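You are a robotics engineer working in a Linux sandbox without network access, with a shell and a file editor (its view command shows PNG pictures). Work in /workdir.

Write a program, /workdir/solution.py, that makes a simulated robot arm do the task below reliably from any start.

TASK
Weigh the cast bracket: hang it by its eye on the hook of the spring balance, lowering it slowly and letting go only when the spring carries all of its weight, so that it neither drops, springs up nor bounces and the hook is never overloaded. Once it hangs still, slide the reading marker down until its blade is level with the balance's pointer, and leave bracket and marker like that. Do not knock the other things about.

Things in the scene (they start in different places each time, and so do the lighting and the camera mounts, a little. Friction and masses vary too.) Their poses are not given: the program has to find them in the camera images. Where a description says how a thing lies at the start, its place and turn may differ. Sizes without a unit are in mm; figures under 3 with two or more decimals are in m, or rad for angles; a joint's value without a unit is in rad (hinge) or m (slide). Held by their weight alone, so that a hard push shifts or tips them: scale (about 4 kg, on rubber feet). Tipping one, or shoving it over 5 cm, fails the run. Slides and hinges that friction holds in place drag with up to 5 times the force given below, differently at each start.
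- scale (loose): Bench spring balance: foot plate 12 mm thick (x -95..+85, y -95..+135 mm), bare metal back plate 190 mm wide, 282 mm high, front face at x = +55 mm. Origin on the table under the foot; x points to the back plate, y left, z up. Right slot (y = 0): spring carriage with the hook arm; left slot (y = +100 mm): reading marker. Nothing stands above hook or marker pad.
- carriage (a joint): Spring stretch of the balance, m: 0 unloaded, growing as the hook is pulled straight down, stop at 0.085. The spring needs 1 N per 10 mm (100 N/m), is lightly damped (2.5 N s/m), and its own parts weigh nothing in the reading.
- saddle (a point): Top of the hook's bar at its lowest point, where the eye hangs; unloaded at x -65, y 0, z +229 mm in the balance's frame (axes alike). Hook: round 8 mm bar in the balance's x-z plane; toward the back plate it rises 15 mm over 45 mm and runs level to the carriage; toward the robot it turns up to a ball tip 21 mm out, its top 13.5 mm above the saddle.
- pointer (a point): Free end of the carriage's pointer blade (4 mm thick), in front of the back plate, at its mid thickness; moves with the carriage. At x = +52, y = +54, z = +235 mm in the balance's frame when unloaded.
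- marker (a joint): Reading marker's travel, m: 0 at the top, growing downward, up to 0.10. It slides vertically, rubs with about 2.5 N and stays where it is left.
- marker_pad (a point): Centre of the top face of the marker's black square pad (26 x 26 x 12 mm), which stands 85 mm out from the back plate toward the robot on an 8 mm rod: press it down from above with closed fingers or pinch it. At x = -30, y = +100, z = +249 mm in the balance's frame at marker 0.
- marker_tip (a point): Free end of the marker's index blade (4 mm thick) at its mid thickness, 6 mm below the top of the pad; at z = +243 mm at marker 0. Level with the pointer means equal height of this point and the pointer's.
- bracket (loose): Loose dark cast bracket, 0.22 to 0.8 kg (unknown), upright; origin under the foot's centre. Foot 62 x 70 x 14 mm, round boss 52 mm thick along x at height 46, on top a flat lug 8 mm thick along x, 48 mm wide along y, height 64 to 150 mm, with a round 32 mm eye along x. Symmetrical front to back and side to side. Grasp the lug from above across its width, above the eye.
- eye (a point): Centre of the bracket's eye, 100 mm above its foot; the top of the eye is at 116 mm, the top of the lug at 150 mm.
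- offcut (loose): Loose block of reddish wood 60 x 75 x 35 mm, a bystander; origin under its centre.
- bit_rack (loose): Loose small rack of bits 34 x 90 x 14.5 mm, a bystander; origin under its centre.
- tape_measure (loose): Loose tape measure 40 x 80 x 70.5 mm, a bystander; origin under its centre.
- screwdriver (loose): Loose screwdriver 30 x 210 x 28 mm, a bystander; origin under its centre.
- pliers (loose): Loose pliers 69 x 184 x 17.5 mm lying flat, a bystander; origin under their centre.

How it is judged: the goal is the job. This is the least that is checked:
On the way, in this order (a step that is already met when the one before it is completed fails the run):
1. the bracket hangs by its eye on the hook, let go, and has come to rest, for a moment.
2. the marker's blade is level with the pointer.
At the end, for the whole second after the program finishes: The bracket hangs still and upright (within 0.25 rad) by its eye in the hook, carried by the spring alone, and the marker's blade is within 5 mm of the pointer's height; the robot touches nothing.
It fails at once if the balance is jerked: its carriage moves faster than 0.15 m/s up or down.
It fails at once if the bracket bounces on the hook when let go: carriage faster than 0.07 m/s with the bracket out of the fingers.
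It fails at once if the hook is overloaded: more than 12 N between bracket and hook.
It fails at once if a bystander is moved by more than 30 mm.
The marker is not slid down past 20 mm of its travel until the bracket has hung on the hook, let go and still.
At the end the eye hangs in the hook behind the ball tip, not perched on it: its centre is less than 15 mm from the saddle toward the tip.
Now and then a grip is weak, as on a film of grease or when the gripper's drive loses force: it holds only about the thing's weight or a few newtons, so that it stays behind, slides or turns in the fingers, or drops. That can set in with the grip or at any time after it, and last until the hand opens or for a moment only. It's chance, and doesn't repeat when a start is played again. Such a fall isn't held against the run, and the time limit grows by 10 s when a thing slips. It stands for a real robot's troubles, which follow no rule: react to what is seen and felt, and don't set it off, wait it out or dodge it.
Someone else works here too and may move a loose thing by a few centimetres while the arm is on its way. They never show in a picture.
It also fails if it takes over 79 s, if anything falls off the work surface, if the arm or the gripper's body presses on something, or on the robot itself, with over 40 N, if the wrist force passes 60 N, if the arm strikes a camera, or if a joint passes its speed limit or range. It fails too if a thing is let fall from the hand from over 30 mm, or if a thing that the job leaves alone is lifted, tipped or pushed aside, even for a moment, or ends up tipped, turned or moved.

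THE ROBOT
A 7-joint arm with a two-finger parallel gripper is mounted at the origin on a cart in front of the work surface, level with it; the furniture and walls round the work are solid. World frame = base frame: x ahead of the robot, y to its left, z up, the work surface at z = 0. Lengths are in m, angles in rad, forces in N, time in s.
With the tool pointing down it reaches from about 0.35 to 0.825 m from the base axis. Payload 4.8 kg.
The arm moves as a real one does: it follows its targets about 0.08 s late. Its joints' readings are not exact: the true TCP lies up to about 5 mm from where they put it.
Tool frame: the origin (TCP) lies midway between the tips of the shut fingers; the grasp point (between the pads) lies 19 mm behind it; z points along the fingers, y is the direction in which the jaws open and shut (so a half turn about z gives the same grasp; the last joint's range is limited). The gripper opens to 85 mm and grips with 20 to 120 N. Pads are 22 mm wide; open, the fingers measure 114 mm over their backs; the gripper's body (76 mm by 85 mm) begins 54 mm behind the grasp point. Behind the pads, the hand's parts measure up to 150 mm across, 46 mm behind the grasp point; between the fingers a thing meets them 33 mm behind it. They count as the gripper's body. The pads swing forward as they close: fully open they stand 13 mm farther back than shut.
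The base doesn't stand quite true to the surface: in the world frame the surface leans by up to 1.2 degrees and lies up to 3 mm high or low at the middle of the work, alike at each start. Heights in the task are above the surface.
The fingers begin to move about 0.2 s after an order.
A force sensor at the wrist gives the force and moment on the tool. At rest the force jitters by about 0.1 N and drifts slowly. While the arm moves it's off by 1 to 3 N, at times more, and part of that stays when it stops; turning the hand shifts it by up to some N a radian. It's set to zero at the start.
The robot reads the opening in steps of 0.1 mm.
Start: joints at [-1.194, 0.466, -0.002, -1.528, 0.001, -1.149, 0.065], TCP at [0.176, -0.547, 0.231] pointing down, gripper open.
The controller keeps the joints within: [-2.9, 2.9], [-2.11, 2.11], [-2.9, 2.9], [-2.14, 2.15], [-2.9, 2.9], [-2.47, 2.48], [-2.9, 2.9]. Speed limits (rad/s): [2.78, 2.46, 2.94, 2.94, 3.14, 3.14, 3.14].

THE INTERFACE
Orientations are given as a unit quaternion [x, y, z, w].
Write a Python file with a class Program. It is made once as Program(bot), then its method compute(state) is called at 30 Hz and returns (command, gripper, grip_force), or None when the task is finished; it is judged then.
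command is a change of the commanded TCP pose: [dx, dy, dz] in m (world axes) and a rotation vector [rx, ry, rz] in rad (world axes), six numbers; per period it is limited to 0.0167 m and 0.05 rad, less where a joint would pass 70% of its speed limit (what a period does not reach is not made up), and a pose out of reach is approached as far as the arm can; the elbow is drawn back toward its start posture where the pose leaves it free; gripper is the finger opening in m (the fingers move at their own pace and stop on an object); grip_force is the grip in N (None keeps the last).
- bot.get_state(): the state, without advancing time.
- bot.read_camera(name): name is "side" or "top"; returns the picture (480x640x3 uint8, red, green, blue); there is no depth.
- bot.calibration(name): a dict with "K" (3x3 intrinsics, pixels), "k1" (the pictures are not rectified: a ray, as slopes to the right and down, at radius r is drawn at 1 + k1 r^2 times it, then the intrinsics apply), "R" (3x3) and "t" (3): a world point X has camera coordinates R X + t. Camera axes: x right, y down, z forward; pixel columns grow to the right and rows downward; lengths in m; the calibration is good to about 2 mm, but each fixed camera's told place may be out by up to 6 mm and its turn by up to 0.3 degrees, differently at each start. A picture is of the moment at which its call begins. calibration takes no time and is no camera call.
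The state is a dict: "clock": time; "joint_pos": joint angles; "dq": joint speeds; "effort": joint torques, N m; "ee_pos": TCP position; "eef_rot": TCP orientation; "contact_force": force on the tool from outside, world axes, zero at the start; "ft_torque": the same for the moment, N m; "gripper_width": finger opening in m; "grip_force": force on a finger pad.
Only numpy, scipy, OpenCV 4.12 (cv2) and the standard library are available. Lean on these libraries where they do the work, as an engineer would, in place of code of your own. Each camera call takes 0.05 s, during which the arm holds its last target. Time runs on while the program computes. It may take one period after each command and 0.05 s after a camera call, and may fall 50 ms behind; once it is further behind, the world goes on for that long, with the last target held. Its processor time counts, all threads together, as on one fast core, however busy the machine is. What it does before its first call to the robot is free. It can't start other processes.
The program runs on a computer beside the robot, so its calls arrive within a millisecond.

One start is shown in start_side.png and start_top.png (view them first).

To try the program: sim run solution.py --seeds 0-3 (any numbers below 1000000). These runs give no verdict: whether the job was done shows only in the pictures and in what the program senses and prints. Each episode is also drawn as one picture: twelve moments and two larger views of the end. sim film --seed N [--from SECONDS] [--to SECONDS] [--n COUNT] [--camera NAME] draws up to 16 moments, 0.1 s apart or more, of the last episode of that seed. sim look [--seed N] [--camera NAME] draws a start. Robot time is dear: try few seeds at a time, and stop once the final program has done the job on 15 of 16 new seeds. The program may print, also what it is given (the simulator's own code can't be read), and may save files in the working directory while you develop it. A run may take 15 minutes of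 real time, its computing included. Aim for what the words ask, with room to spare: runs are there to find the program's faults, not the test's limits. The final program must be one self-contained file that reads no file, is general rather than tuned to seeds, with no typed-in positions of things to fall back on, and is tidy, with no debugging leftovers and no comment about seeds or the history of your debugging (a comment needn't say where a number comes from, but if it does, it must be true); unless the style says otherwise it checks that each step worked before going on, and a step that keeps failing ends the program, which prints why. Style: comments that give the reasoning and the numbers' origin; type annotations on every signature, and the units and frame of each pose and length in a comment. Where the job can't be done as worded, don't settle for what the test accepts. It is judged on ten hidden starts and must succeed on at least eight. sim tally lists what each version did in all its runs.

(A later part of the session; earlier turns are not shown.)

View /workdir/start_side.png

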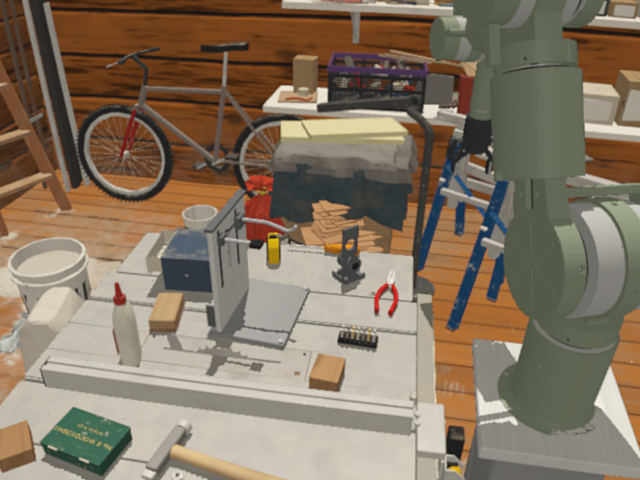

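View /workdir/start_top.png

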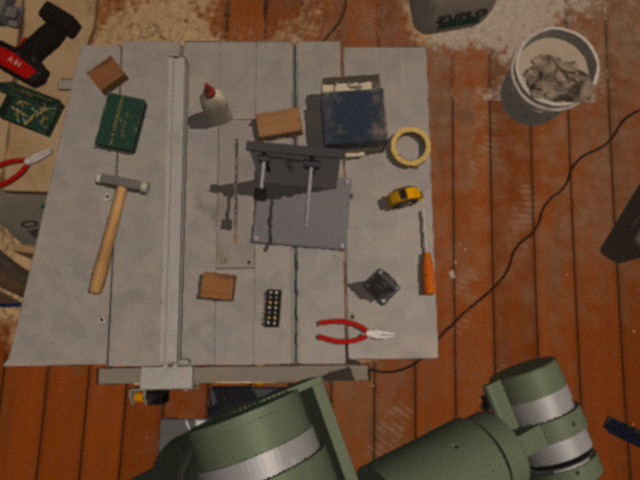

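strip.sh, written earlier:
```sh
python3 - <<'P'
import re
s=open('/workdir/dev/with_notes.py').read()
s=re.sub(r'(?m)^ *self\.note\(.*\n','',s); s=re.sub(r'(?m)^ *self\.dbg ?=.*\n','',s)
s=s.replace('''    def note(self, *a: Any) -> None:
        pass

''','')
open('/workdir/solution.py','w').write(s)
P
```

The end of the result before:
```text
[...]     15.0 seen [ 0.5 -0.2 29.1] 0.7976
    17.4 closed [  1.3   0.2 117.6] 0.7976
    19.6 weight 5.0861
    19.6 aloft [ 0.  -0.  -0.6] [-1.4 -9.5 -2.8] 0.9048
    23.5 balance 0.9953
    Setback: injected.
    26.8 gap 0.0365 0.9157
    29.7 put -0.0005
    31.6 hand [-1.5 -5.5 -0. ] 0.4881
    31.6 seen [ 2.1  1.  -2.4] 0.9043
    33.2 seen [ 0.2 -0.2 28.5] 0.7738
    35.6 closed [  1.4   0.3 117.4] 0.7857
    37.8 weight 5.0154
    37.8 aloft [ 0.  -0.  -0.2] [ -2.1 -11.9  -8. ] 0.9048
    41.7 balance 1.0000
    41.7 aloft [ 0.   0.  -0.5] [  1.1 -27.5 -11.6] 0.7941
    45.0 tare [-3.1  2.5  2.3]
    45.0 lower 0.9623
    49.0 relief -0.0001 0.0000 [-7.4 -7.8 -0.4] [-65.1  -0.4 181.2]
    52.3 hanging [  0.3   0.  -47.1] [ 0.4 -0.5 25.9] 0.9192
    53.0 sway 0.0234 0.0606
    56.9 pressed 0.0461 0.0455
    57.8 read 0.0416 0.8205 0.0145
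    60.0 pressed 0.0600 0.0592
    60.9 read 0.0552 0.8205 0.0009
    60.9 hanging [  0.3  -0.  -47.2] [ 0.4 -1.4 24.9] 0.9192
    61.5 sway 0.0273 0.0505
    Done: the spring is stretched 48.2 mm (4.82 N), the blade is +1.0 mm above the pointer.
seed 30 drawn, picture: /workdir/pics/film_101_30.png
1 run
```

```bash
cd /workdir && python3 - <<'E'
import pickle,numpy as np
np.set_printoptions(precision=1,suppress=True)
d=pickle.load(open('data/r30.pkl','rb'))
for tag,st,tg,op in d['log']:
    t=st['clock']
    if 8.0<t<12.5 and round(t*30)%2==0 or 29<t<30.6 and round(t*30)%2==0: print('%.2f'%t,tag,np.array(st['contact_force']),'z %.1f tgt %.1f'%(st['ee_pos'][2]*1e3,tg[0][2]*1e3),'w %.1f g %.0f'%(st['gripper_width']*1e3,st['grip_force']))
E
```

View /workdir/pics/film_101_30.png

```text
8.01 close [-0.6 -1.6 -0.1] z 124.3 tgt 123.7 w 57.5 g 0
8.07 close [-0.8 -1.3  0.1] z 124.3 tgt 123.7 w 55.8 g 0
8.14 close [-0.9 -1.4 -0. ] z 124.3 tgt 123.7 w 54.1 g 0
8.21 close [-0.7 -1.7  0.1] z 124.3 tgt 123.7 w 52.5 g 0
8.28 close [-0.7 -1.4  0.1] z 124.3 tgt 123.7 w 50.8 g 0
8.34 close [-0.8 -1.3  0. ] z 124.3 tgt 123.7 w 49.3 g 0
8.41 close [-2.  -0.1 11.2] z 124.4 tgt 123.7 w 47.8 g 13
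8.47 close [-4.3 -1.  14.3] z 124.7 tgt 123.7 w 46.9 g 51
8.54 close [-2.9 -1.  10.6] z 124.9 tgt 123.7 w 46.2 g 80
8.61 close [-1.1 -1.3 11.3] z 124.9 tgt 123.7 w 46.2 g 80
8.68 close [-2.8 -1.3 13.7] z 124.8 tgt 123.7 w 46.2 g 80
8.74 close [-4.  -1.1 16.3] z 124.8 tgt 123.7 w 46.2 g 81
8.81 lift [-4.6 -1.4 17. ] z 124.8 tgt 123.7 w 46.2 g 81
8.99 lift [-4.4 -2.1 16.9] z 124.8 tgt 124.3 w 46.2 g 81
9.06 lift [-1.  -2.1 -0.3] z 124.9 tgt 125.4 w 46.2 g 82
9.12 lift [-1.1 -1.4 -5.2] z 125.1 tgt 126.9 w 46.1 g 82
9.19 lift [-0.9 -1.9 -0.2] z 125.6 tgt 128.7 w 51.8 g 0
9.26 lift [-0.4 -1.8  0.1] z 126.4 tgt 130.7 w 52.0 g 0
9.32 lift [-0.8 -1.7 -0.4] z 127.5 tgt 132.6 w 52.0 g 0
9.39 lift [-0.6 -1.5 -0.6] z 129.4 tgt 134.4 w 52.0 g 0
9.46 lift [-0.9 -1.2 -0.6] z 132.0 tgt 136.0 w 52.0 g 0
9.53 lift [-1.1 -2.5 -0.4] z 134.7 tgt 137.0 w 52.0 g 0
9.59 lift [-0.7 -1.3  0.1] z 137.2 tgt 137.6 w 52.0 g 0
9.66 lift [-0.5 -1.8  0.4] z 138.9 tgt 137.7 w 48.4 g 0
9.72 lift [-0.8 -1.3 -2.8] z 139.7 tgt 137.7 w 44.6 g 82
9.79 lift [-0.2 -1.6 -3. ] z 139.8 tgt 137.7 w 44.6 g 82
9.86 lift [-0.9 -1.5 -3.8] z 139.8 tgt 137.7 w 44.6 g 82
9.93 lift [-0.6 -1.6 -4.9] z 139.9 tgt 137.7 w 44.5 g 82
9.99 lift [-1.  -1.5 -5.1] z 139.9 tgt 137.7 w 44.5 g 82
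10.06 lift [-0.5 -1.4 -2.8] z 139.9 tgt 137.7 w 44.5 g 82
10.12 lift [-3.  -1.5  6.1] z 139.8 tgt 137.7 w 44.5 g 83
10.19 lift [-5.5 -1.2 20. ] z 139.8 tgt 137.7 w 44.6 g 85
10.26 lift [-6.3 -0.7 25.5] z 139.8 tgt 137.7 w 44.6 g 85
10.32 lift [-6.1 -1.  24.6] z 139.8 tgt 137.7 w 44.6 g 85
10.39 lift [-5.7 -1.4 22.4] z 139.8 tgt 137.7 w 44.6 g 85
10.46 lift [-6.  -1.5 21.2] z 139.8 tgt 137.7 w 44.6 g 85
10.53 lift [-5.5 -1.5 20.7] z 139.8 tgt 137.7 w 44.6 g 85
10.59 lift [-5.7 -1.5 21. ] z 139.8 tgt 137.7 w 44.6 g 85
10.66 lift [-5.4 -1.4 19.5] z 139.8 tgt 137.7 w 44.6 g 85
10.72 lift [-5.4 -1.2 19.3] z 139.8 tgt 137.7 w 44.6 g 85
10.79 lift [-5.6 -0.9 20.7] z 139.8 tgt 137.7 w 44.6 g 85
10.86 lift [-5.8 -1.1 20.4] z 139.8 tgt 137.7 w 44.6 g 85
10.93 lift [-5.4 -1.  19.8] z 139.8 tgt 137.7 w 44.6 g 85
11.07 setback [-5.5 -0.9 20.6] z 139.8 tgt 137.7 w 44.6 g 85
11.14 setback [-5.6 -1.4 19.7] z 139.8 tgt 137.7 w 44.6 g 85
11.21 setback [-5.5 -1.2 19.4] z 139.8 tgt 137.7 w 44.6 g 85
11.28 setback [-5.4 -0.8 19.8] z 139.8 tgt 137.7 w 44.6 g 85
11.39 gap [-5.7 -1.  20.7] z 139.8 tgt 137.4 w 44.6 g 85
11.46 gap [-6.3 -0.8 25. ] z 139.7 tgt 137.1 w 44.6 g 85
11.53 put [-7.5 -0.3 30.9] z 139.7 tgt 139.7 w 44.6 g 86
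11.59 put [-0.9 -2.  -5. ] z 140.2 tgt 139.7 w 44.5 g 82
11.66 put [-0.6 -0.6 -4.8] z 140.9 tgt 139.7 w 44.5 g 82
11.72 put [-0.4 -1.4 -5. ] z 141.0 tgt 139.7 w 44.5 g 82
11.79 put [-0.9 -1.5 -0.2] z 141.1 tgt 139.7 w 52.8 g 0
11.86 put [-1.1 -1.6 -0.1] z 141.0 tgt 139.7 w 62.6 g 0
11.93 put [-1.3 -1.5 -0.6] z 140.8 tgt 139.7 w 72.0 g 0
11.99 put [-0.8 -1.6 -0.1] z 140.5 tgt 139.7 w 80.8 g 0
12.06 put [-0.8 -1.8  0.1] z 140.3 tgt 139.7 w 85.0 g 0
12.12 put [-0.8 -1.6 -0.1] z 140.2 tgt 139.7 w 85.0 g 0
12.19 put [-0.9 -1.6 -0.2] z 140.1 tgt 139.7 w 85.0 g 0
12.26 put [-0.8 -1.9 -0. ] z 140.1 tgt 141.1 w 85.0 g 0
12.32 put [-1.3 -1.4  0.2] z 140.3 tgt 145.0 w 85.0 g 0
12.39 put [-1.1 -1.7 -1.3] z 141.2 tgt 151.0 w 85.0 g 0
12.46 put [-1.8 -1.7 -0.6] z 144.0 tgt 158.6 w 85.0 g 0
29.07 gap [-0.7 -1.7 -4.7] z 127.5 tgt 126.6 w 46.1 g 83
29.13 gap [-0.8 -1.5 -5.3] z 127.2 tgt 126.4 w 46.1 g 83
29.20 gap [-0.7 -1.3 -4.8] z 126.9 tgt 126.1 w 46.1 g 83
29.27 gap [-1.  -1.3 -5. ] z 126.6 tgt 125.8 w 46.1 g 83
29.33 gap [-0.8 -1.6 -4.8] z 126.4 tgt 125.6 w 46.1 g 83
29.40 gap [-1.  -1.3 -4.7] z 126.1 tgt 125.3 w 46.1 g 83
29.47 gap [-1.2 -1.5 -4.8] z 125.9 tgt 125.0 w 46.1 g 83
29.53 gap [-0.7 -1.6 -5.1] z 125.6 tgt 124.8 w 46.1 g 83
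29.60 gap [-1.7 -0.9  1.8] z 125.4 tgt 124.5 w 46.1 g 83
29.67 put [-3.7  1.4 19.2] z 125.3 tgt 125.4 w 46.1 g 85
29.73 put [-1.3  1.7 12.7] z 125.3 tgt 125.4 w 46.1 g 85
29.80 put [0.1 0.9 6.6] z 125.4 tgt 125.4 w 46.1 g 84
29.87 put [-0.  -0.2  2.8] z 125.4 tgt 125.4 w 46.1 g 84
29.93 put [-1.2 -1.7 -0.1] z 125.4 tgt 125.4 w 54.4 g 0
30.00 put [-0.8 -1.6  0.2] z 125.4 tgt 125.4 w 64.0 g 0
30.07 put [-0.9 -1.6 -0.1] z 125.4 tgt 125.4 w 73.3 g 0
30.13 put [-0.8 -1.6 -0.2] z 125.4 tgt 125.4 w 82.1 g 0
30.20 put [-0.8 -1.2  0.1] z 125.5 tgt 125.4 w 85.0 g 0
30.27 put [-1.1 -1.6 -0. ] z 125.5 tgt 125.4 w 85.0 g 0
30.33 put [-0.7 -1.5 -0. ] z 125.5 tgt 125.4 w 85.0 g 0
30.40 put [-0.8 -1.6  0. ] z 125.5 tgt 126.7 w 85.0 g 0
30.47 put [-1.3 -1.6 -0.3] z 125.6 tgt 130.6 w 85.0 g 0
30.53 put [-0.5 -1.4 -0.2] z 126.4 tgt 136.7 w 85.0 g 0
```

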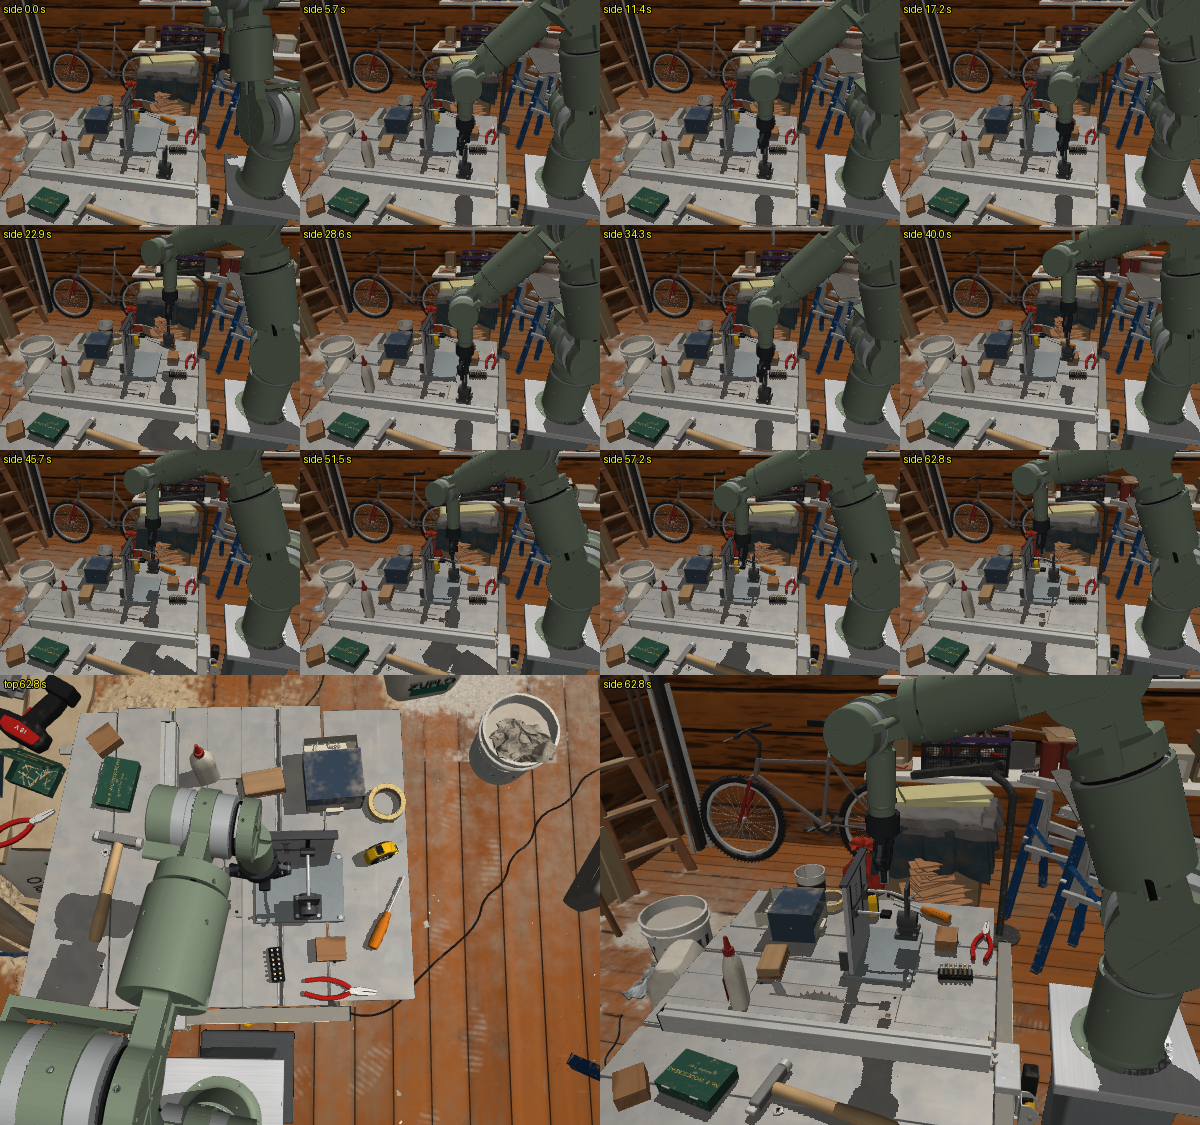

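```bash
cd /workdir && python3 - <<'E'
s=open('dev/with_notes.py').read()
old=s[s.index("        if arm.holding and agreement >= SEEN and gap > 5 * MM:"):s.index("        yield from arm.halt()\n        self.note(\"put\"")]
new='''        if arm.holding and agreement >= SEEN:
            if gap < 2 * MM:
                return  # it never left the table, or as good as
            yield from arm.move(arm.target.raised(min(4 * MM - gap, 0)), 0.03, arm.pushed(6))
            yield from arm.rest(0.2)
        # The table yields 1 mm to some 50 N and the arm follows late, so the rest is a crawl.
        touched = arm.pushed(3)
        while arm.holding and not touched() and arm.target.p[2] > down.p[2] - 2 * MM:
            yield from arm.step(arm.target.raised(-3 * MM / RATE))
'''
s=s.replace(old,new).replace("return  # it never left the table, or as good as","return  # it is as good as standing").replace("The table yields 1 mm to some 50 N and the arm follows late, so the rest is a crawl.","The table is hard and the arm follows late, so the rest is felt for at 3 mm/s.")
open('dev/with_notes.py','w').write(s)
E
bash dev/strip.sh; awk 'length>110' solution.py; grep -n "note\|dbg" solution.py; python3 -m pyflakes solution.py 2>&1 | head; md5sum solution.py; sed -n '/^class Program/,$p' solution.py
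```

```text
0bf1d506a6a6e054d905b635e001fd51  solution.py
class Program:
    def __init__(self, bot: Any) -> None:
        self.sight, self.arm = Sight(bot), Arm()
        self.offset = np.zeros(3)  # m, world: a point as the joints give it, less as it is seen
        self.place: Pose | None = None  # where the bracket last stood, world; None if unknown
        self.held = WORLD  # the bracket in the tool frame; set by grasp()
        self.weight = 0.0  # N; set by weigh()
        self.at_hook = False  # whether the hook may be in the held eye
        self.steps = self.run()

    def compute(self, state: dict[str, Any]) -> tuple[Array, float, float] | None:
        self.arm.update(state)
        try:
            command = next(self.steps, None)
        except (Failure, Setback) as reason:
            print(f"Stopped: {reason}.")
            return None
        return None if command is None else (command, self.arm.opening, GRIP)

    def run(self) -> Steps:
        home = self.arm.target  # world; at its start pose the arm hides nothing
        for _ in range(TRIES):
            try:
                if self.place is None:
                    yield from self.survey(home)
                unladen = yield from self.grasp()
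                yield from self.weigh(unladen)
                laden = yield from self.carry()
                yield from self.thread()
                yield from self.lower(laden)
                yield from self.let_go()
                stretch = yield from self.await_rest()
                break
            except Setback as reason:
                print(f"Setback: {reason}.")
                yield from self.free_hand()
                if isinstance(reason, Lost):
                    self.place = None
        else:
            raise Failure(f"the bracket was not hung in {TRIES} tries")
        travel = yield from self.set_marker(stretch)
        stretch = yield from self.await_rest()
        print(f"Done: the spring is stretched {stretch / MM:.1f} mm ({stretch * SPRING:.2f} N), "
              f"the blade is {(stretch + BLADE_LEAD - travel) / MM:+.1f} mm above the pointer.")

    # Seen poses and the arm's poses differ by self.offset; the next five methods convert.

    def tool_at(self, frame: Pose, point: Vector) -> Pose:
        """TCP pose (world) pointing down at a point (m) of a seen, upright frame."""
        return Pose(frame.at(point) + self.offset, frame.R @ DOWN.R)

    def tool_for(self, bracket: Pose) -> Pose:
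        """TCP pose (world) at which the held bracket is seen at `bracket` (world)."""
        return Pose(bracket.p + self.offset, bracket.R).times(self.held.inverse())

    def eye_to(self, point: Array) -> Pose:
        """TCP pose (world) that puts the top of the held eye at a point (m) of the balance."""
        return self.tool_for(self.sight.balance.moved(point - EYE_TOP))

    def seen_tool(self) -> Pose:
        """The TCP as the cameras would place it (world)."""
        return Pose(self.arm.tcp.p - self.offset, self.arm.tcp.R)

    def eye_now(self) -> Array:
        """The top of the held eye (m, balance's frame)."""
        return self.sight.balance.inverse().at(self.seen_tool().times(self.held).at(EYE_TOP))

    def survey(self, home: Pose) -> Steps:
        """Survey the scene from `home` (TCP, world), then bring the hand high over the bracket."""
        arm = self.arm
        if np.linalg.norm(arm.target.p - home.p) > 0.01:
            yield from arm.rise(CRUISE)
            yield from arm.move(home.raised(CRUISE - home.p[2]), 0.25)
        self.place = self.sight.survey()
        # The gripper's body is 38 mm deep from its axis, and the ball has a radius of 6 mm.
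        if np.linalg.norm((self.sight.balance.inverse().at(self.place.p) - OVER_BALL)[:2]) < 48 * MM:
            raise Failure("the bracket stands too near the hook to be grasped from above")
        yield from arm.move(self.tool_at(self.place, (0, 0, 0.27)), 0.25)  # over hook and pad

    def grasp(self) -> Steps:
        """Shut the fingers on the lug; return the force (N, world) felt just before."""
        arm, sight = self.arm, self.sight

        def aimed(tolerance: Vector) -> bool:
            """Whether the hand's (x m, y m, yaw rad) in the bracket's frame is within tolerance."""
            return bool(np.all(np.abs(self.place.inverse().times(self.seen_tool()).plan()) < tolerance))

        # It may be moved until the last moment, so it is looked at from just above the lug and
        # again with the fingers round it. Only the side camera sees past the arm.
        for _ in range(TRIES):
            yield from arm.move(self.tool_at(self.place, (0, 0, 165 * MM)), 0.12)
            yield from arm.rest(0.2)
            shot = sight.look("side")
            self.offset = arm.tcp.p - sight.hand(shot, arm.tcp)
            self.place = sight.standing(shot, BRACKET, self.place)
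            if not aimed((15 * MM, 12 * MM, 0.3)):  # the open jaws leave 18 mm each side
                continue
            arrived = yield from arm.move(self.tool_at(self.place, EYE_TOP), 0.05, arm.pushed(6))
            yield from arm.rest(0.4)
            self.place = sight.standing(sight.look("side"), LUGLESS, self.place)
            if arrived and aimed((5 * MM, 8 * MM, 0.15)):  # the 8 mm lug is wholly on the 22 mm pads
                break
            yield from arm.move(arm.target.raised(50 * MM), 0.08)
        else:
            raise Lost("the fingers do not get round the lug")
        unladen = yield from arm.rest(1.0)
        # The last of the travel is slow, so that an off-centre lug is nudged over, not struck.
        yield from arm.ease_fingers(LUG_WIDTH + 16 * MM, LUG_WIDTH - 3 * MM, 0.8)
        arm.opening = 0.0
        yield from arm.rest(0.5)
        if not arm.holding:
            raise Lost("the fingers did not shut on the lug's width")
        # The jaws have centred the lug. That tells how far along the camera's line of sight
        # the hand is, which its picture could not.
        shot = sight.look("side")
        self.place = sight.standing(shot, LUGLESS, self.place)
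        eye_top, jaw, ray = self.place.at(EYE_TOP), self.place.R[:, 1], arm.tcp.p - shot[1].pose.p
        self.offset += ray * (jaw @ (self.seen_tool().p - eye_top)) / (jaw @ ray)
        self.held = Pose(self.seen_tool().inverse().at(eye_top), DOWN.R).moved(-EYE_TOP)
        return unladen

    def seen_in_hand(self, shot: Shot) -> tuple[Pose, float]:
        """Pose (world) and agreement of the held bracket, which may have slid or turned on the pads."""
        return self.sight.aloft(shot, LUGLESS, self.seen_tool().times(self.held), (0, 0, 36 * MM), 0.3)

    def confirm_hold(self, shot: Shot) -> None:
        """Update the bracket's height in the hand; raise a Setback if it has slid or turned."""
        expected = self.seen_tool().times(self.held)
        seen, agreement = self.seen_in_hand(shot)
        shift = expected.inverse().at(seen.at(EYE_TOP)) - EYE_TOP  # m, bracket's axes
        if not self.arm.holding or agreement < SEEN:
            raise Lost("the bracket is not in the hand")
        if np.linalg.norm(shift) > 5 * MM or np.linalg.norm(turn_between(expected, seen)[:2]) > 0.1:
            raise Setback("the bracket slipped in the fingers")
        self.held = self.held.moved(shift)

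    def weigh(self, unladen: Array) -> Steps:
        """Lift the bracket just clear and weigh it against `unladen` (N, world).

        This is done on the spot, since travel and turns shift the sensor's zero.
        """
        arm = self.arm
        yield from arm.move(arm.target.raised(14 * MM), 0.02)
        yield from arm.rest(0.3)
        self.weight = float((unladen - (yield from arm.rest(1.0)))[2])
        # A lug that slides in the fingers pulls on them too, so the lift must also be seen.
        self.confirm_hold(self.sight.look("side"))
        if not 1.6 < self.weight < 8.5:  # 0.22 to 0.8 kg, and the sensor's error
            raise Setback(f"{self.weight:.1f} N is not the bracket's weight")

    def carry(self) -> Steps:
        """Bring the eye before the hook; return the force (N, world) felt there."""
        arm = self.arm
        squeeze = arm.state["grip_force"]  # N; it falls as the lug slides off the pads
        goal = self.eye_to(BEFORE_HOOK)
        for pose in (arm.target.raised(goal.p[2] - arm.target.p[2]), goal):
            if not (yield from arm.move(pose, 0.12, lambda: arm.state["grip_force"] < 0.9 * squeeze)):
                raise Setback("the grip gave way")
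        yield from arm.rest(0.3)
        laden = yield from arm.rest(0.4)
        shot = self.sight.look("side")
        self.sight.confirm_balance(shot)
        self.confirm_hold(shot)
        return laden

    def thread(self) -> Steps:
        """Pass the eye over the ball to above the saddle, touching nothing."""
        arm = self.arm
        self.at_hook = True
        before, bumped = arm.force, arm.pushed(3.5)  # the sensor errs by up to 1.5 N at this pace
        arrived = yield from arm.move(self.eye_to(OVER_SADDLE), 0.032, lambda: bumped() or not arm.holding,
                                      [self.eye_to(OVER_BALL).p])
        if not arrived:
            # A bracket that slips once past the ball lands on the hook, and can be lowered from there.
            relieved = (yield from arm.rest(0.3))[2] - before[2] > 1
            if not relieved or self.eye_now()[0] < OVER_BALL[0]:
                raise Lost("the bracket bumped the hook or slipped in front of it")

    def lower(self, laden: Array) -> Steps:
        """Lower the bracket until the wrist, which felt `laden` (N, world), is rid of its weight."""
        arm, sight = self.arm, self.sight
        yield from arm.rest(0.2)
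        now = yield from arm.rest(0.5)
        sight.confirm_balance(sight.look("side"))
        balanced = SADDLE[2] + HELD_SEAT - self.weight / SPRING  # m, balance's z of the eye's top
        if now[2] - laden[2] < 0.8:  # within the sensor's error: it hangs free of the hook
            empty = (laden + now) / 2 + (0, 0, self.weight)
            distance = self.eye_now()[2] - balanced  # m, down
        else:
            empty = laden + (0, 0, self.weight)
            distance = (empty - now)[2] / SPRING
        # Let go from this far off (m), the bracket would reach half of the 0.07 m/s allowed.
        tolerance = 0.035 * np.sqrt(self.weight / 9.81 / SPRING)
        for _ in range(TRIES):
            # At a mean 0.02 m/s the carriage stays far below the 0.15 m/s of a jerk.
            for share in np.diff(ramp(abs(distance) / 0.02), prepend=0):
                if not arm.holding:
                    return  # await_rest() will see whether it fell on the hook
                load = arm.force - empty
                if distance > 0 and load[2] > 0.8:
                    break
                # Yielding 0.8 mm/s per N of side force lets the eye find the bottom of the hook.
                give = np.sign(load) * np.clip(np.abs(load) - 0.5, 0, 4) * (1, 1, 0) * 0.8 * MM / RATE
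                down = -sight.balance.R[:, 2] * share * distance
                yield from arm.step(Pose(arm.target.p + down + give, arm.target.R))
            yield from arm.rest(0.2)
            by_force = (empty - (yield from arm.rest(0.7)))[2] / SPRING
            by_height = self.eye_now()[2] - balanced
            if by_force - by_height > 15 * MM:
                break  # the eye has missed the hook
            # Each is good to about 1.5 mm; if they part, the lug has slid and only the force is right.
            distance = (by_force + by_height) / 2 if abs(by_force - by_height) < 5 * MM else by_force
            if abs(distance) < tolerance:
                return
        raise Lost("the spring does not take the weight")

    def let_go(self) -> Steps:
        """Ease the fingers off, so that the bracket settles between them, then leave straight up."""
        arm = self.arm
        width = arm.state["gripper_width"]
        yield from arm.ease_fingers(width, width + 7 * MM, 1.6)
        arm.opening = OPEN
        yield from arm.rest(0.6)
        self.at_hook = False
        yield from arm.rise(CRUISE)

    def free_hand(self) -> Steps:
        """Open the hand, after standing a bracket that is still in it where it came from."""
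        arm = self.arm
        yield from arm.rest(0.1)
        if arm.holding and self.at_hook:
            via = [self.eye_to(p).p for p in (OVER_SADDLE, OVER_BALL) if p[0] < self.eye_now()[0] + 5 * MM]
            before = arm.force
            if not (yield from arm.move(self.eye_to(BEFORE_HOOK), 0.032,
                                        lambda: np.linalg.norm((arm.force - before)[:2]) > 8, via)):
                raise Failure("the bracket is caught on the hook")
        self.at_hook = False
        if arm.holding:
            yield from self.put_back()
        if not arm.holding:
            self.place = None
        arm.opening = OPEN
        yield from arm.rest(0.7)
        yield from arm.move(arm.target.raised(50 * MM), 0.08)

    def put_back(self) -> Steps:
        """Lower the held bracket, however far it has slid in the fingers, onto its old place."""
        arm = self.arm
        down = self.tool_for(self.place)
        height = arm.target.p[2] - down.p[2]
        # From 38 mm it is clear even if it has slid by all of the lug's 34 mm on the pads.
        for pose in (down.raised(height), down.raised(min(height, 38 * MM))):
            if arm.holding and np.linalg.norm(pose.p - arm.target.p) > 5 * MM:
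                yield from arm.move(pose, 0.12, lambda: not arm.holding)
        yield from arm.rest(0.2)
        seen, agreement = self.seen_in_hand(self.sight.look("side"))
        gap = self.place.inverse().at(seen.at(BRACKET_FOOT.corners))[:, 2].min()  # m, foot to table
        if arm.holding and agreement >= SEEN:
            if gap < 2 * MM:
                return  # it is as good as standing
            yield from arm.move(arm.target.raised(min(4 * MM - gap, 0)), 0.03, arm.pushed(6))
            yield from arm.rest(0.2)
        # The table is hard and the arm follows late, so the rest is felt for at 3 mm/s.
        touched = arm.pushed(3)
        while arm.holding and not touched() and arm.target.p[2] > down.p[2] - 2 * MM:
            yield from arm.step(arm.target.raised(-3 * MM / RATE))
        yield from arm.halt()

    def await_rest(self) -> Steps:
        """Check that the bracket hangs in the hook and wait until it is still; return the stretch (m).

        The stretch is read from the bracket, which shows far better than the thin pointer.
        """
        sight = self.sight
        expected = sight.balance.moved(SADDLE - EYE_TOP - (0, 0, self.weight / SPRING))
        for _ in range(20):
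            # On one rim of its 8 mm thick eye, some 80 mm above its bulk, it would lean 0.05 rad.
            hanging, agreement = sight.aloft(sight.look("side"), BRACKET, expected, (0.022, 0, 0.007), 0.05)
            seat = sight.balance.inverse().at(hanging.at(EYE_TOP)) - SADDLE  # m, balance's axes
            if agreement < SEEN:
                raise Lost("the bracket is not seen on the hook")
            edges = []
            for _ in range(7):  # about 0.6 s, the period of a swing or a bounce
                edges.append(find_edges(Sighting(*sight.look("side"), BRACKET, hanging), 3))
                yield from self.arm.rest(1 / RATE)
            unclear = np.min([e.weight for e in edges], axis=0) < 0.7
            sway = np.ptp([e.offset for e in edges], axis=0)[~unclear]  # pixels, of 2 mm each
            if unclear.mean() < 0.7 and np.percentile(sway, 75) < 0.2:
                if seat[0] < -14 * MM:
                    raise Failure("the bracket is perched on the hook's tip")
                return SEAT - seat[2]
        raise Failure("the bracket does not come to rest")

    def set_marker(self, stretch: float) -> Steps:
        """Press the marker down to the pointer, for a `stretch` (m); return the marker's travel (m).

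        Pressing cannot bring it back up, so the first press stops 10 mm short, and each
        further one goes deeper by just what the camera shows to be missing.
        """
        arm, sight = self.arm, self.sight
        goal = stretch + BLADE_LEAD
        travel, depth = 0.0, goal - 10 * MM  # m below the pad's top at zero travel: pad, TCP

        def pad(below: float) -> Pose:
            """TCP pose (world) on the pad's line, `below` (m) its top at zero travel."""
            return self.tool_at(sight.balance, PAD - (0, 0, below))

        arm.opening = 0.0
        yield from arm.move(pad(-50 * MM), 0.12)
        for _ in range(TRIES):
            yield from arm.move(pad(travel - 12 * MM), 0.1)
            # The slide drags with at most 12.5 N, and the fingertips may rub as much.
            if not (yield from arm.move(pad(depth), 0.025, arm.pushed(28))):
                yield from arm.rise(CRUISE)
                raise Failure("the marker does not slide")
            yield from arm.rest(0.3)
            reached = PAD[2] - sight.balance.inverse().at(self.seen_tool().p)[2]
            yield from arm.move(pad(depth - 80 * MM), 0.1)
            travel = sight.marker_travel(sight.look("side"), max(reached, travel))
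            if travel > goal + 4 * MM:
                raise Failure("the marker went past the pointer")
            if travel > goal - 1.5 * MM:
                return travel
            depth = reached + goal - travel
        raise Failure("the marker does not reach the pointer")
```

```bash
cd /workdir && sim run solution.py --seeds 116-123 | tee dev/final_a.log | cut -c1-220
```

```text
seed 116: ran (31.02 s, 1.19 s of it while the program computed)
  peaks (forces smoothed over 0.04 s; joint_speed as a share of its limit): {'wrist_N': 12.58, 'joint_speed': 0.2}
  printed:
    Done: the spring is stretched 22.5 mm (2.25 N), the blade is +1.0 mm above the pointer.
seed 117: ran (36.98 s, 1.29 s of it while the program computed)
  peaks (forces smoothed over 0.04 s; joint_speed as a share of its limit): {'wrist_N': 14.74, 'joint_speed': 0.21}; upsets: ['bracket was moved 29 mm at 3.4 s']
  printed:
    Done: the spring is stretched 73.2 mm (7.32 N), the blade is +0.9 mm above the pointer.
seed 118: ran (35.39 s, 1.26 s of it while the program computed)
  peaks (forces smoothed over 0.04 s; joint_speed as a share of its limit): {'wrist_N': 15.27, 'joint_speed': 0.29}; upsets: ['bracket was moved 15 mm at 4.3 s']
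  printed:
    Done: the spring is stretched 47.2 mm (4.72 N), the blade is +0.1 mm above the pointer.
seed 119: ran (36.86 s, 1.34 s of it while the program computed)
  peaks (forces smoothed over 0.04 s; joint_speed as a share of its limit): {'wrist_N': 14.28, 'joint_speed': 0.23}; upsets: ['bracket was moved 27 mm at 4.6 s']
  printed:
    Done: the spring is stretched 56.4 mm (5.64 N), the blade is +0.6 mm above the pointer.
seed 120: ran (37.03 s, 1.26 s of it while the program computed)
  peaks (forces smoothed over 0.04 s; joint_speed as a share of its limit): {'wrist_N': 11.72, 'joint_speed': 0.23}
  printed:
    Done: the spring is stretched 51.9 mm (5.19 N), the blade is +0.1 mm above the pointer.
seed 121: ran (35.43 s, 1.13 s of it while the program computed)
  peaks (forces smoothed over 0.04 s; joint_speed as a share of its limit): {'wrist_N': 12.99, 'joint_speed': 0.19}; upsets: ['bracket was moved 15 mm at 3.6 s']
  printed:
    Done: the spring is stretched 69.1 mm (6.91 N), the blade is -0.3 mm above the pointer.
seed 122: ran (37.58 s, 1.32 s of it while the program computed)
  peaks (forces smoothed over 0.04 s; joint_speed as a share of its limit): {'wrist_N': 13.78, 'joint_speed': 0.3}; upsets: ['bracket was moved 25 mm at 4.4 s']
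  printed:
    Done: the spring is stretched 69.7 mm (6.97 N), the blade is +0.8 mm above the pointer.
seed 123: ran (36.4 s, 1.35 s of it while the program computed)
  peaks (forces smoothed over 0.04 s; joint_speed as a share of its limit): {'wrist_N': 15.09, 'joint_speed': 0.21}; upsets: ['bracket was moved 18 mm at 2.5 s']
  printed:
    Done: the spring is stretched 63.8 mm (6.38 N), the blade is +0.4 mm above the pointer.
seed 116 drawn, picture: /workdir/pics/film_109_116.png
seed 117 drawn, picture: /workdir/pics/film_109_117.png
seed 118 drawn, picture: /workdir/pics/film_109_118.png
seed 119 drawn, picture: /workdir/pics/film_109_119.png
seed 120 drawn, picture: /workdir/pics/film_109_120.png
seed 121 drawn, picture: /workdir/pics/film_109_121.png
seed 122 drawn, picture: /workdir/pics/film_109_122.png
seed 123 drawn, picture: /workdir/pics/film_109_123.png
8 run
```

```bash
cd /workdir && sim run solution.py --seeds 124-131 | tee dev/final_b.log | cut -c1-260
```

```text
seed 124: ran (36.03 s, 1.29 s of it while the program computed)
  peaks (forces smoothed over 0.04 s; joint_speed as a share of its limit): {'wrist_N': 17.86, 'joint_speed': 0.26}
  printed:
    Done: the spring is stretched 62.4 mm (6.24 N), the blade is +0.2 mm above the pointer.
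seed 125: ran (34.72 s, 1.23 s of it while the program computed)
  peaks (forces smoothed over 0.04 s; joint_speed as a share of its limit): {'wrist_N': 11.75, 'joint_speed': 0.16}; upsets: ['bracket was moved 32 mm at 3.4 s']
  printed:
    Done: the spring is stretched 37.3 mm (3.73 N), the blade is +0.2 mm above the pointer.
seed 126: ran (35.61 s, 1.29 s of it while the program computed)
  peaks (forces smoothed over 0.04 s; joint_speed as a share of its limit): {'wrist_N': 12.16, 'joint_speed': 0.23}; upsets: ['bracket was moved 18 mm at 4.6 s']
  printed:
    Done: the spring is stretched 31.1 mm (3.11 N), the blade is +0.4 mm above the pointer.
seed 127: ran (38.58 s, 1.25 s of it while the program computed)
  peaks (forces smoothed over 0.04 s; joint_speed as a share of its limit): {'wrist_N': 15.52, 'joint_speed': 0.23}
  printed:
    Done: the spring is stretched 67.0 mm (6.70 N), the blade is +1.0 mm above the pointer.
seed 128: ran (32.12 s, 1.28 s of it while the program computed)
  peaks (forces smoothed over 0.04 s; joint_speed as a share of its limit): {'wrist_N': 12.76, 'joint_speed': 0.3}
  printed:
    Done: the spring is stretched 26.5 mm (2.65 N), the blade is +0.8 mm above the pointer.
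seed 129: ran (37.08 s, 1.08 s of it while the program computed)
  peaks (forces smoothed over 0.04 s; joint_speed as a share of its limit): {'wrist_N': 12.5, 'joint_speed': 0.18}
  printed:
    Done: the spring is stretched 74.4 mm (7.44 N), the blade is +0.1 mm above the pointer.
seed 130: ran (40.23 s, 1.38 s of it while the program computed)
  peaks (forces smoothed over 0.04 s; joint_speed as a share of its limit): {'wrist_N': 14.04, 'joint_speed': 0.22}; upsets: ['bracket was moved 34 mm at 3.7 s']
  printed:
    Done: the spring is stretched 75.5 mm (7.55 N), the blade is +1.2 mm above the pointer.
seed 131: ran (50.03 s, 1.42 s of it while the program computed)
  peaks (forces smoothed over 0.04 s; joint_speed as a share of its limit): {'wrist_N': 22.26, 'joint_speed': 0.25}
  printed:
    Setback: the grip gave way.
    Done: the spring is stretched 55.9 mm (5.59 N), the blade is +0.6 mm above the pointer.
seed 124 drawn, picture: /workdir/pics/film_117_124.png
seed 125 drawn, picture: /workdir/pics/film_117_125.png
seed 126 drawn, picture: /workdir/pics/film_117_126.png
seed 127 drawn, picture: /workdir/pics/film_117_127.png
seed 128 drawn, picture: /workdir/pics/film_117_128.png
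seed 129 drawn, picture: /workdir/pics/film_117_129.png
seed 130 drawn, picture: /workdir/pics/film_117_130.png
seed 131 drawn, picture: /workdir/pics/film_117_131.png
8 run
```

```bash
cd /workdir && grep -ho "upsets: .*" dev/*.log | sed 's/[0-9.]\+/N/g' | sort | uniq -c; sim tally | tail -40; python3 - <<'E'
import cv2,numpy as np,glob
ims=[]
for k in range(116,132):
    f=sorted(glob.glob(f'pics/film_*_{k}.png'))[-1]; im=cv2.imread(f)[675:,600:]
    c=cv2.resize(im[140:340,190:390],None,fx=2,fy=2,interpolation=cv2.INTER_CUBIC); cv2.putText(c,str(k),(5,25),0,.8,(0,255,255),2); ims.append(c)
cv2.imwrite('pics/ends.png',np.vstack([np.hstack(ims[i:i+4]) for i in range(0,16,4)]))
E
```

View /workdir/pics/film_117_131.png

View /workdir/pics/ends.png

```text
     24 upsets: ['bracket was moved N mm at N s']
versions 1-2: 63 runs
version 3, dev/e1.py: 1 runs, on seeds 2; peak wrist force 26 N, highest fall 0 mm, largest shift of a thing to be left alone 0 mm
version 4, dev/logged.py: 2 runs, on seeds 2-3; peak wrist force 28 N, highest fall 11 mm, largest shift of a thing to be left alone 0 mm
version 5, dev/logged.py: 4 runs, on seeds 4-7; peak wrist force 22 N, highest fall 0 mm, largest shift of a thing to be left alone 0 mm
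version 6, dev/logged.py: 5 runs, on seeds 2,8-11; peak wrist force 32 N, highest fall 0 mm, largest shift of a thing to be left alone 0 mm
version 7, dev/inj_transit.py: 1 runs, on seeds 20; peak wrist force 20 N, highest fall 109 mm, largest shift of a thing to be left alone 3 mm
version 8, dev/inj_hook.py: 1 runs, on seeds 21; peak wrist force 27 N, highest fall 30 mm, largest shift of a thing to be left alone 0 mm
version 9, dev/inj_back.py: 1 runs, on seeds 22; peak wrist force 27 N, highest fall 0 mm, largest shift of a thing to be left alone 0 mm
version 10, dev/logged.py: 5 runs, on seeds 20,23-26; peak wrist force 35 N, highest fall 0 mm, largest shift of a thing to be left alone 0 mm
version 11, dev/logged.py: 1 runs, on seeds 27; peak wrist force 29 N, highest fall 0 mm, largest shift of a thing to be left alone 0 mm
version 12, solution.py: 16 runs, on seeds 100-115; peak wrist force 60 N, highest fall 0 mm, largest shift of a thing to be left alone 0 mm
version 13, dev/inj_lift.py: 1 runs, on seeds 30; peak wrist force 37 N, highest fall 0 mm, largest shift of a thing to be left alone 0 mm
version 14, solution.py as it stands: 16 runs, on seeds 116-131; peak wrist force 22 N, highest fall 0 mm, largest shift of a thing to be left alone 0 mm
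```

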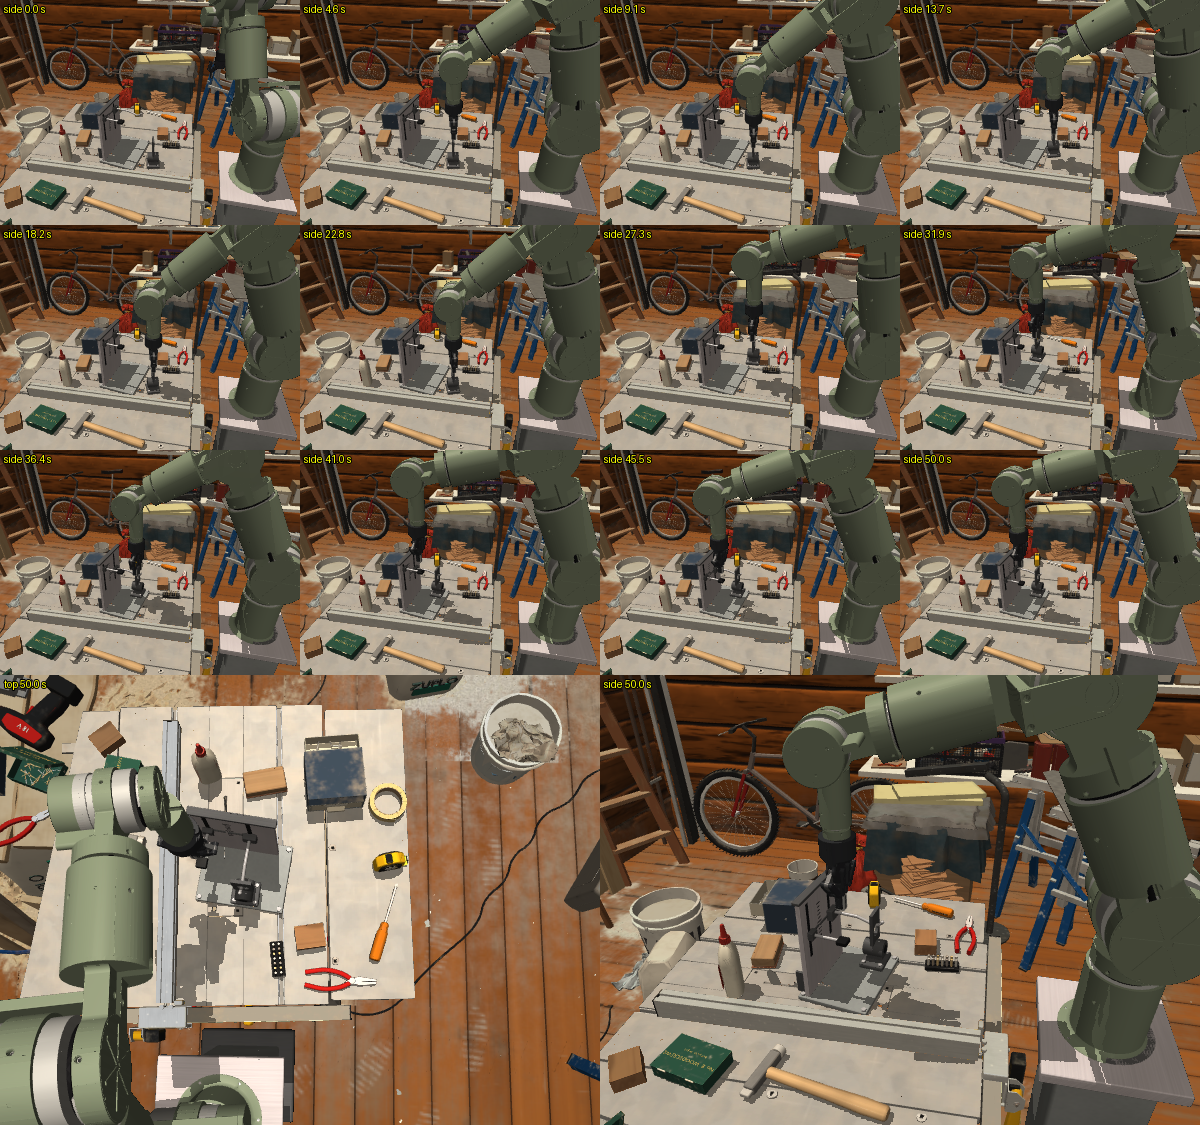

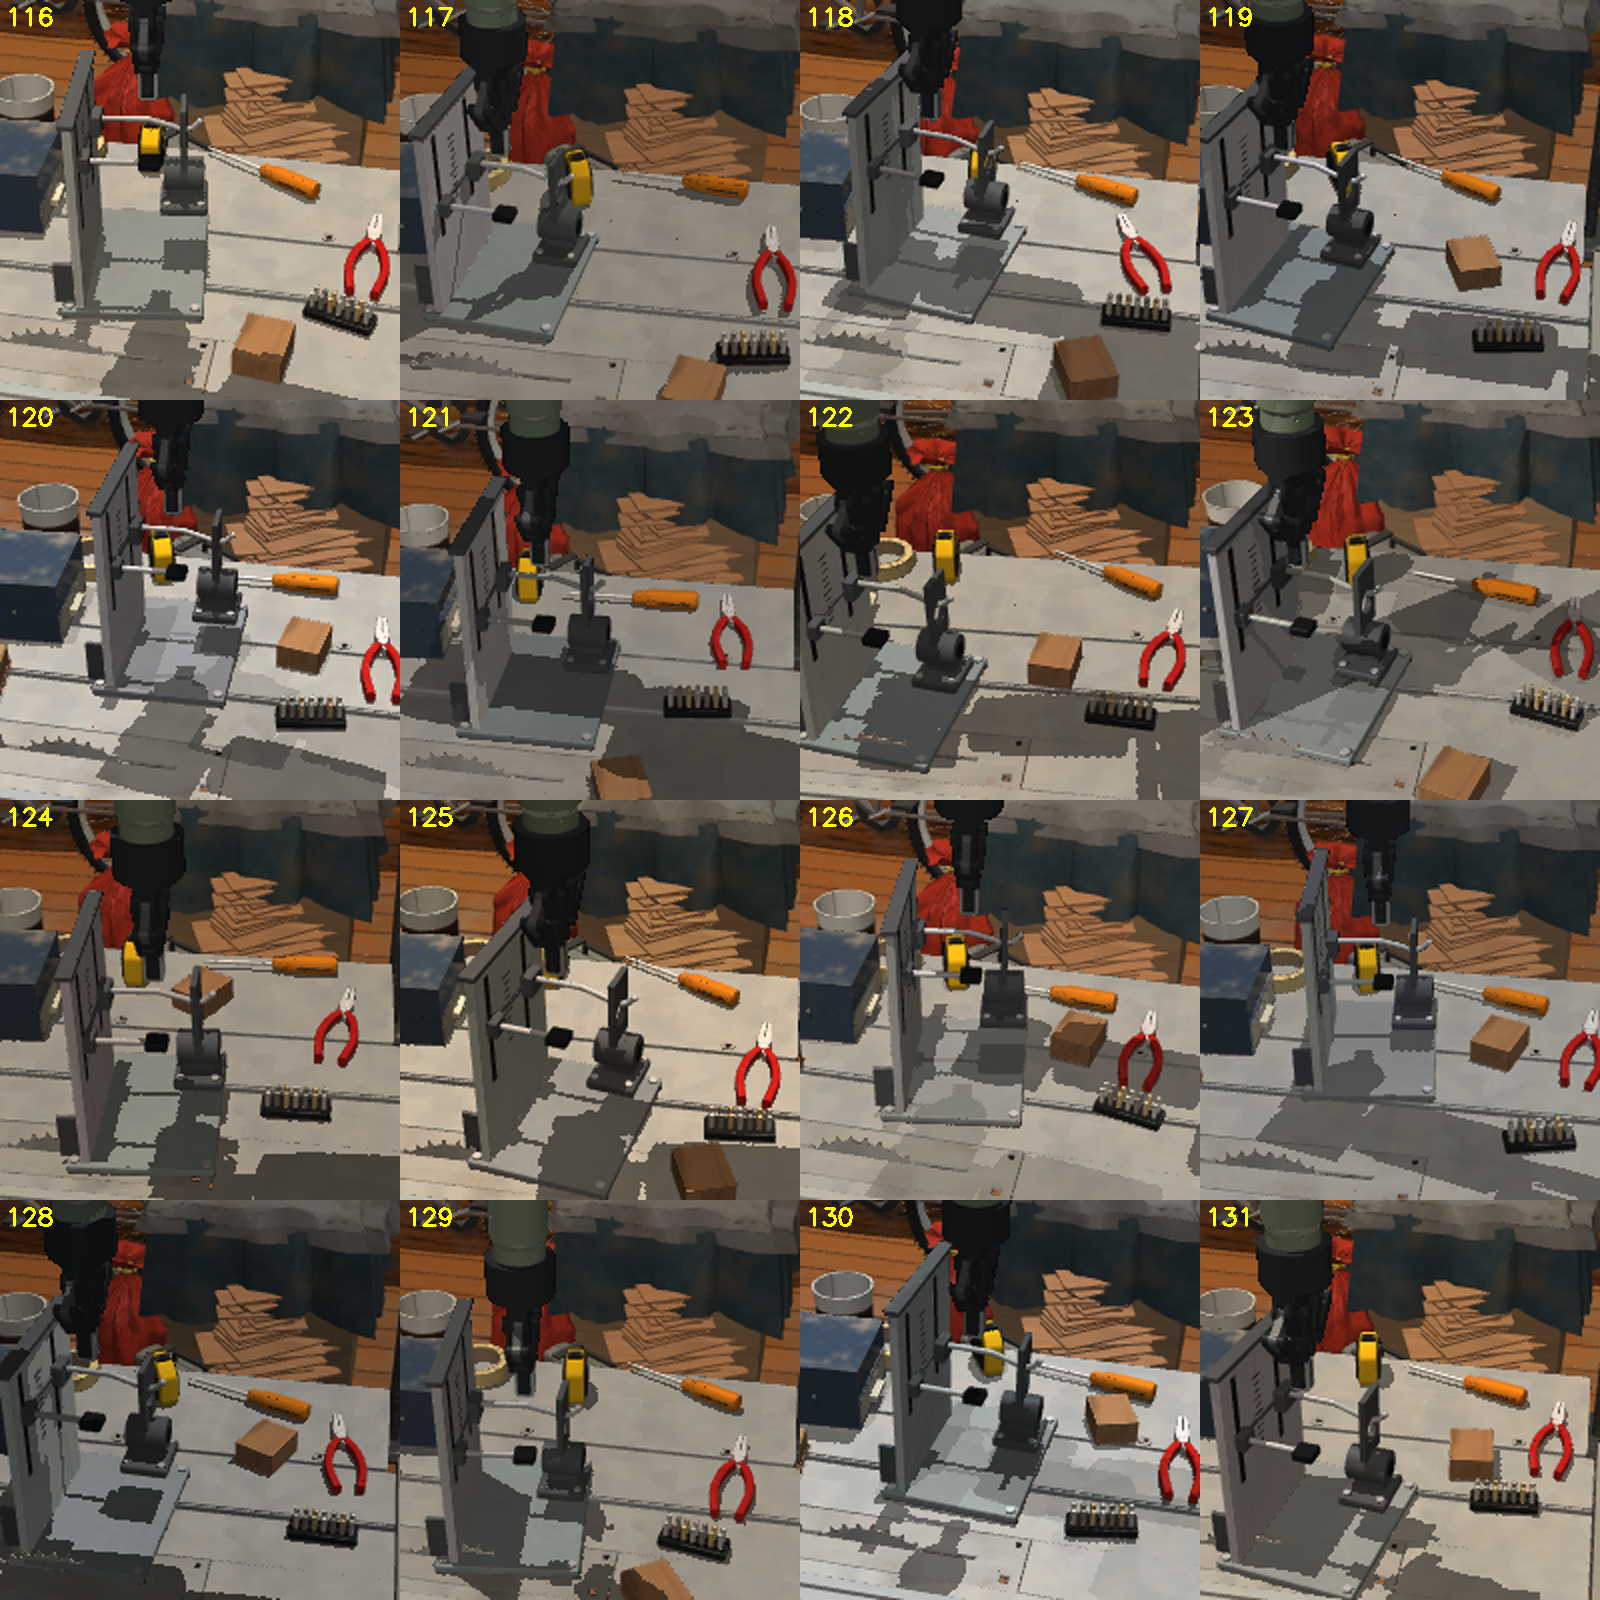

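```bash
cd /workdir && md5sum solution.py; wc -l solution.py; python3 - <<'E'
import ast
t=ast.parse(open('solution.py').read())
for f in ast.walk(t):
    if isinstance(f,ast.FunctionDef):
        if f.returns is None or any(a.annotation is None and a.arg!='self' for a in f.args.args): print('unannotated',f.name)
E
grep -n -i "seed\|open(\|pickle\|debug\|dbg" solution.py; grep -c "was moved" dev/final_a.log dev/final_b.log
```

```text
0bf1d506a6a6e054d905b635e001fd51  solution.py
938 solution.py
dev/final_a.log:6
dev/final_b.log:3
```

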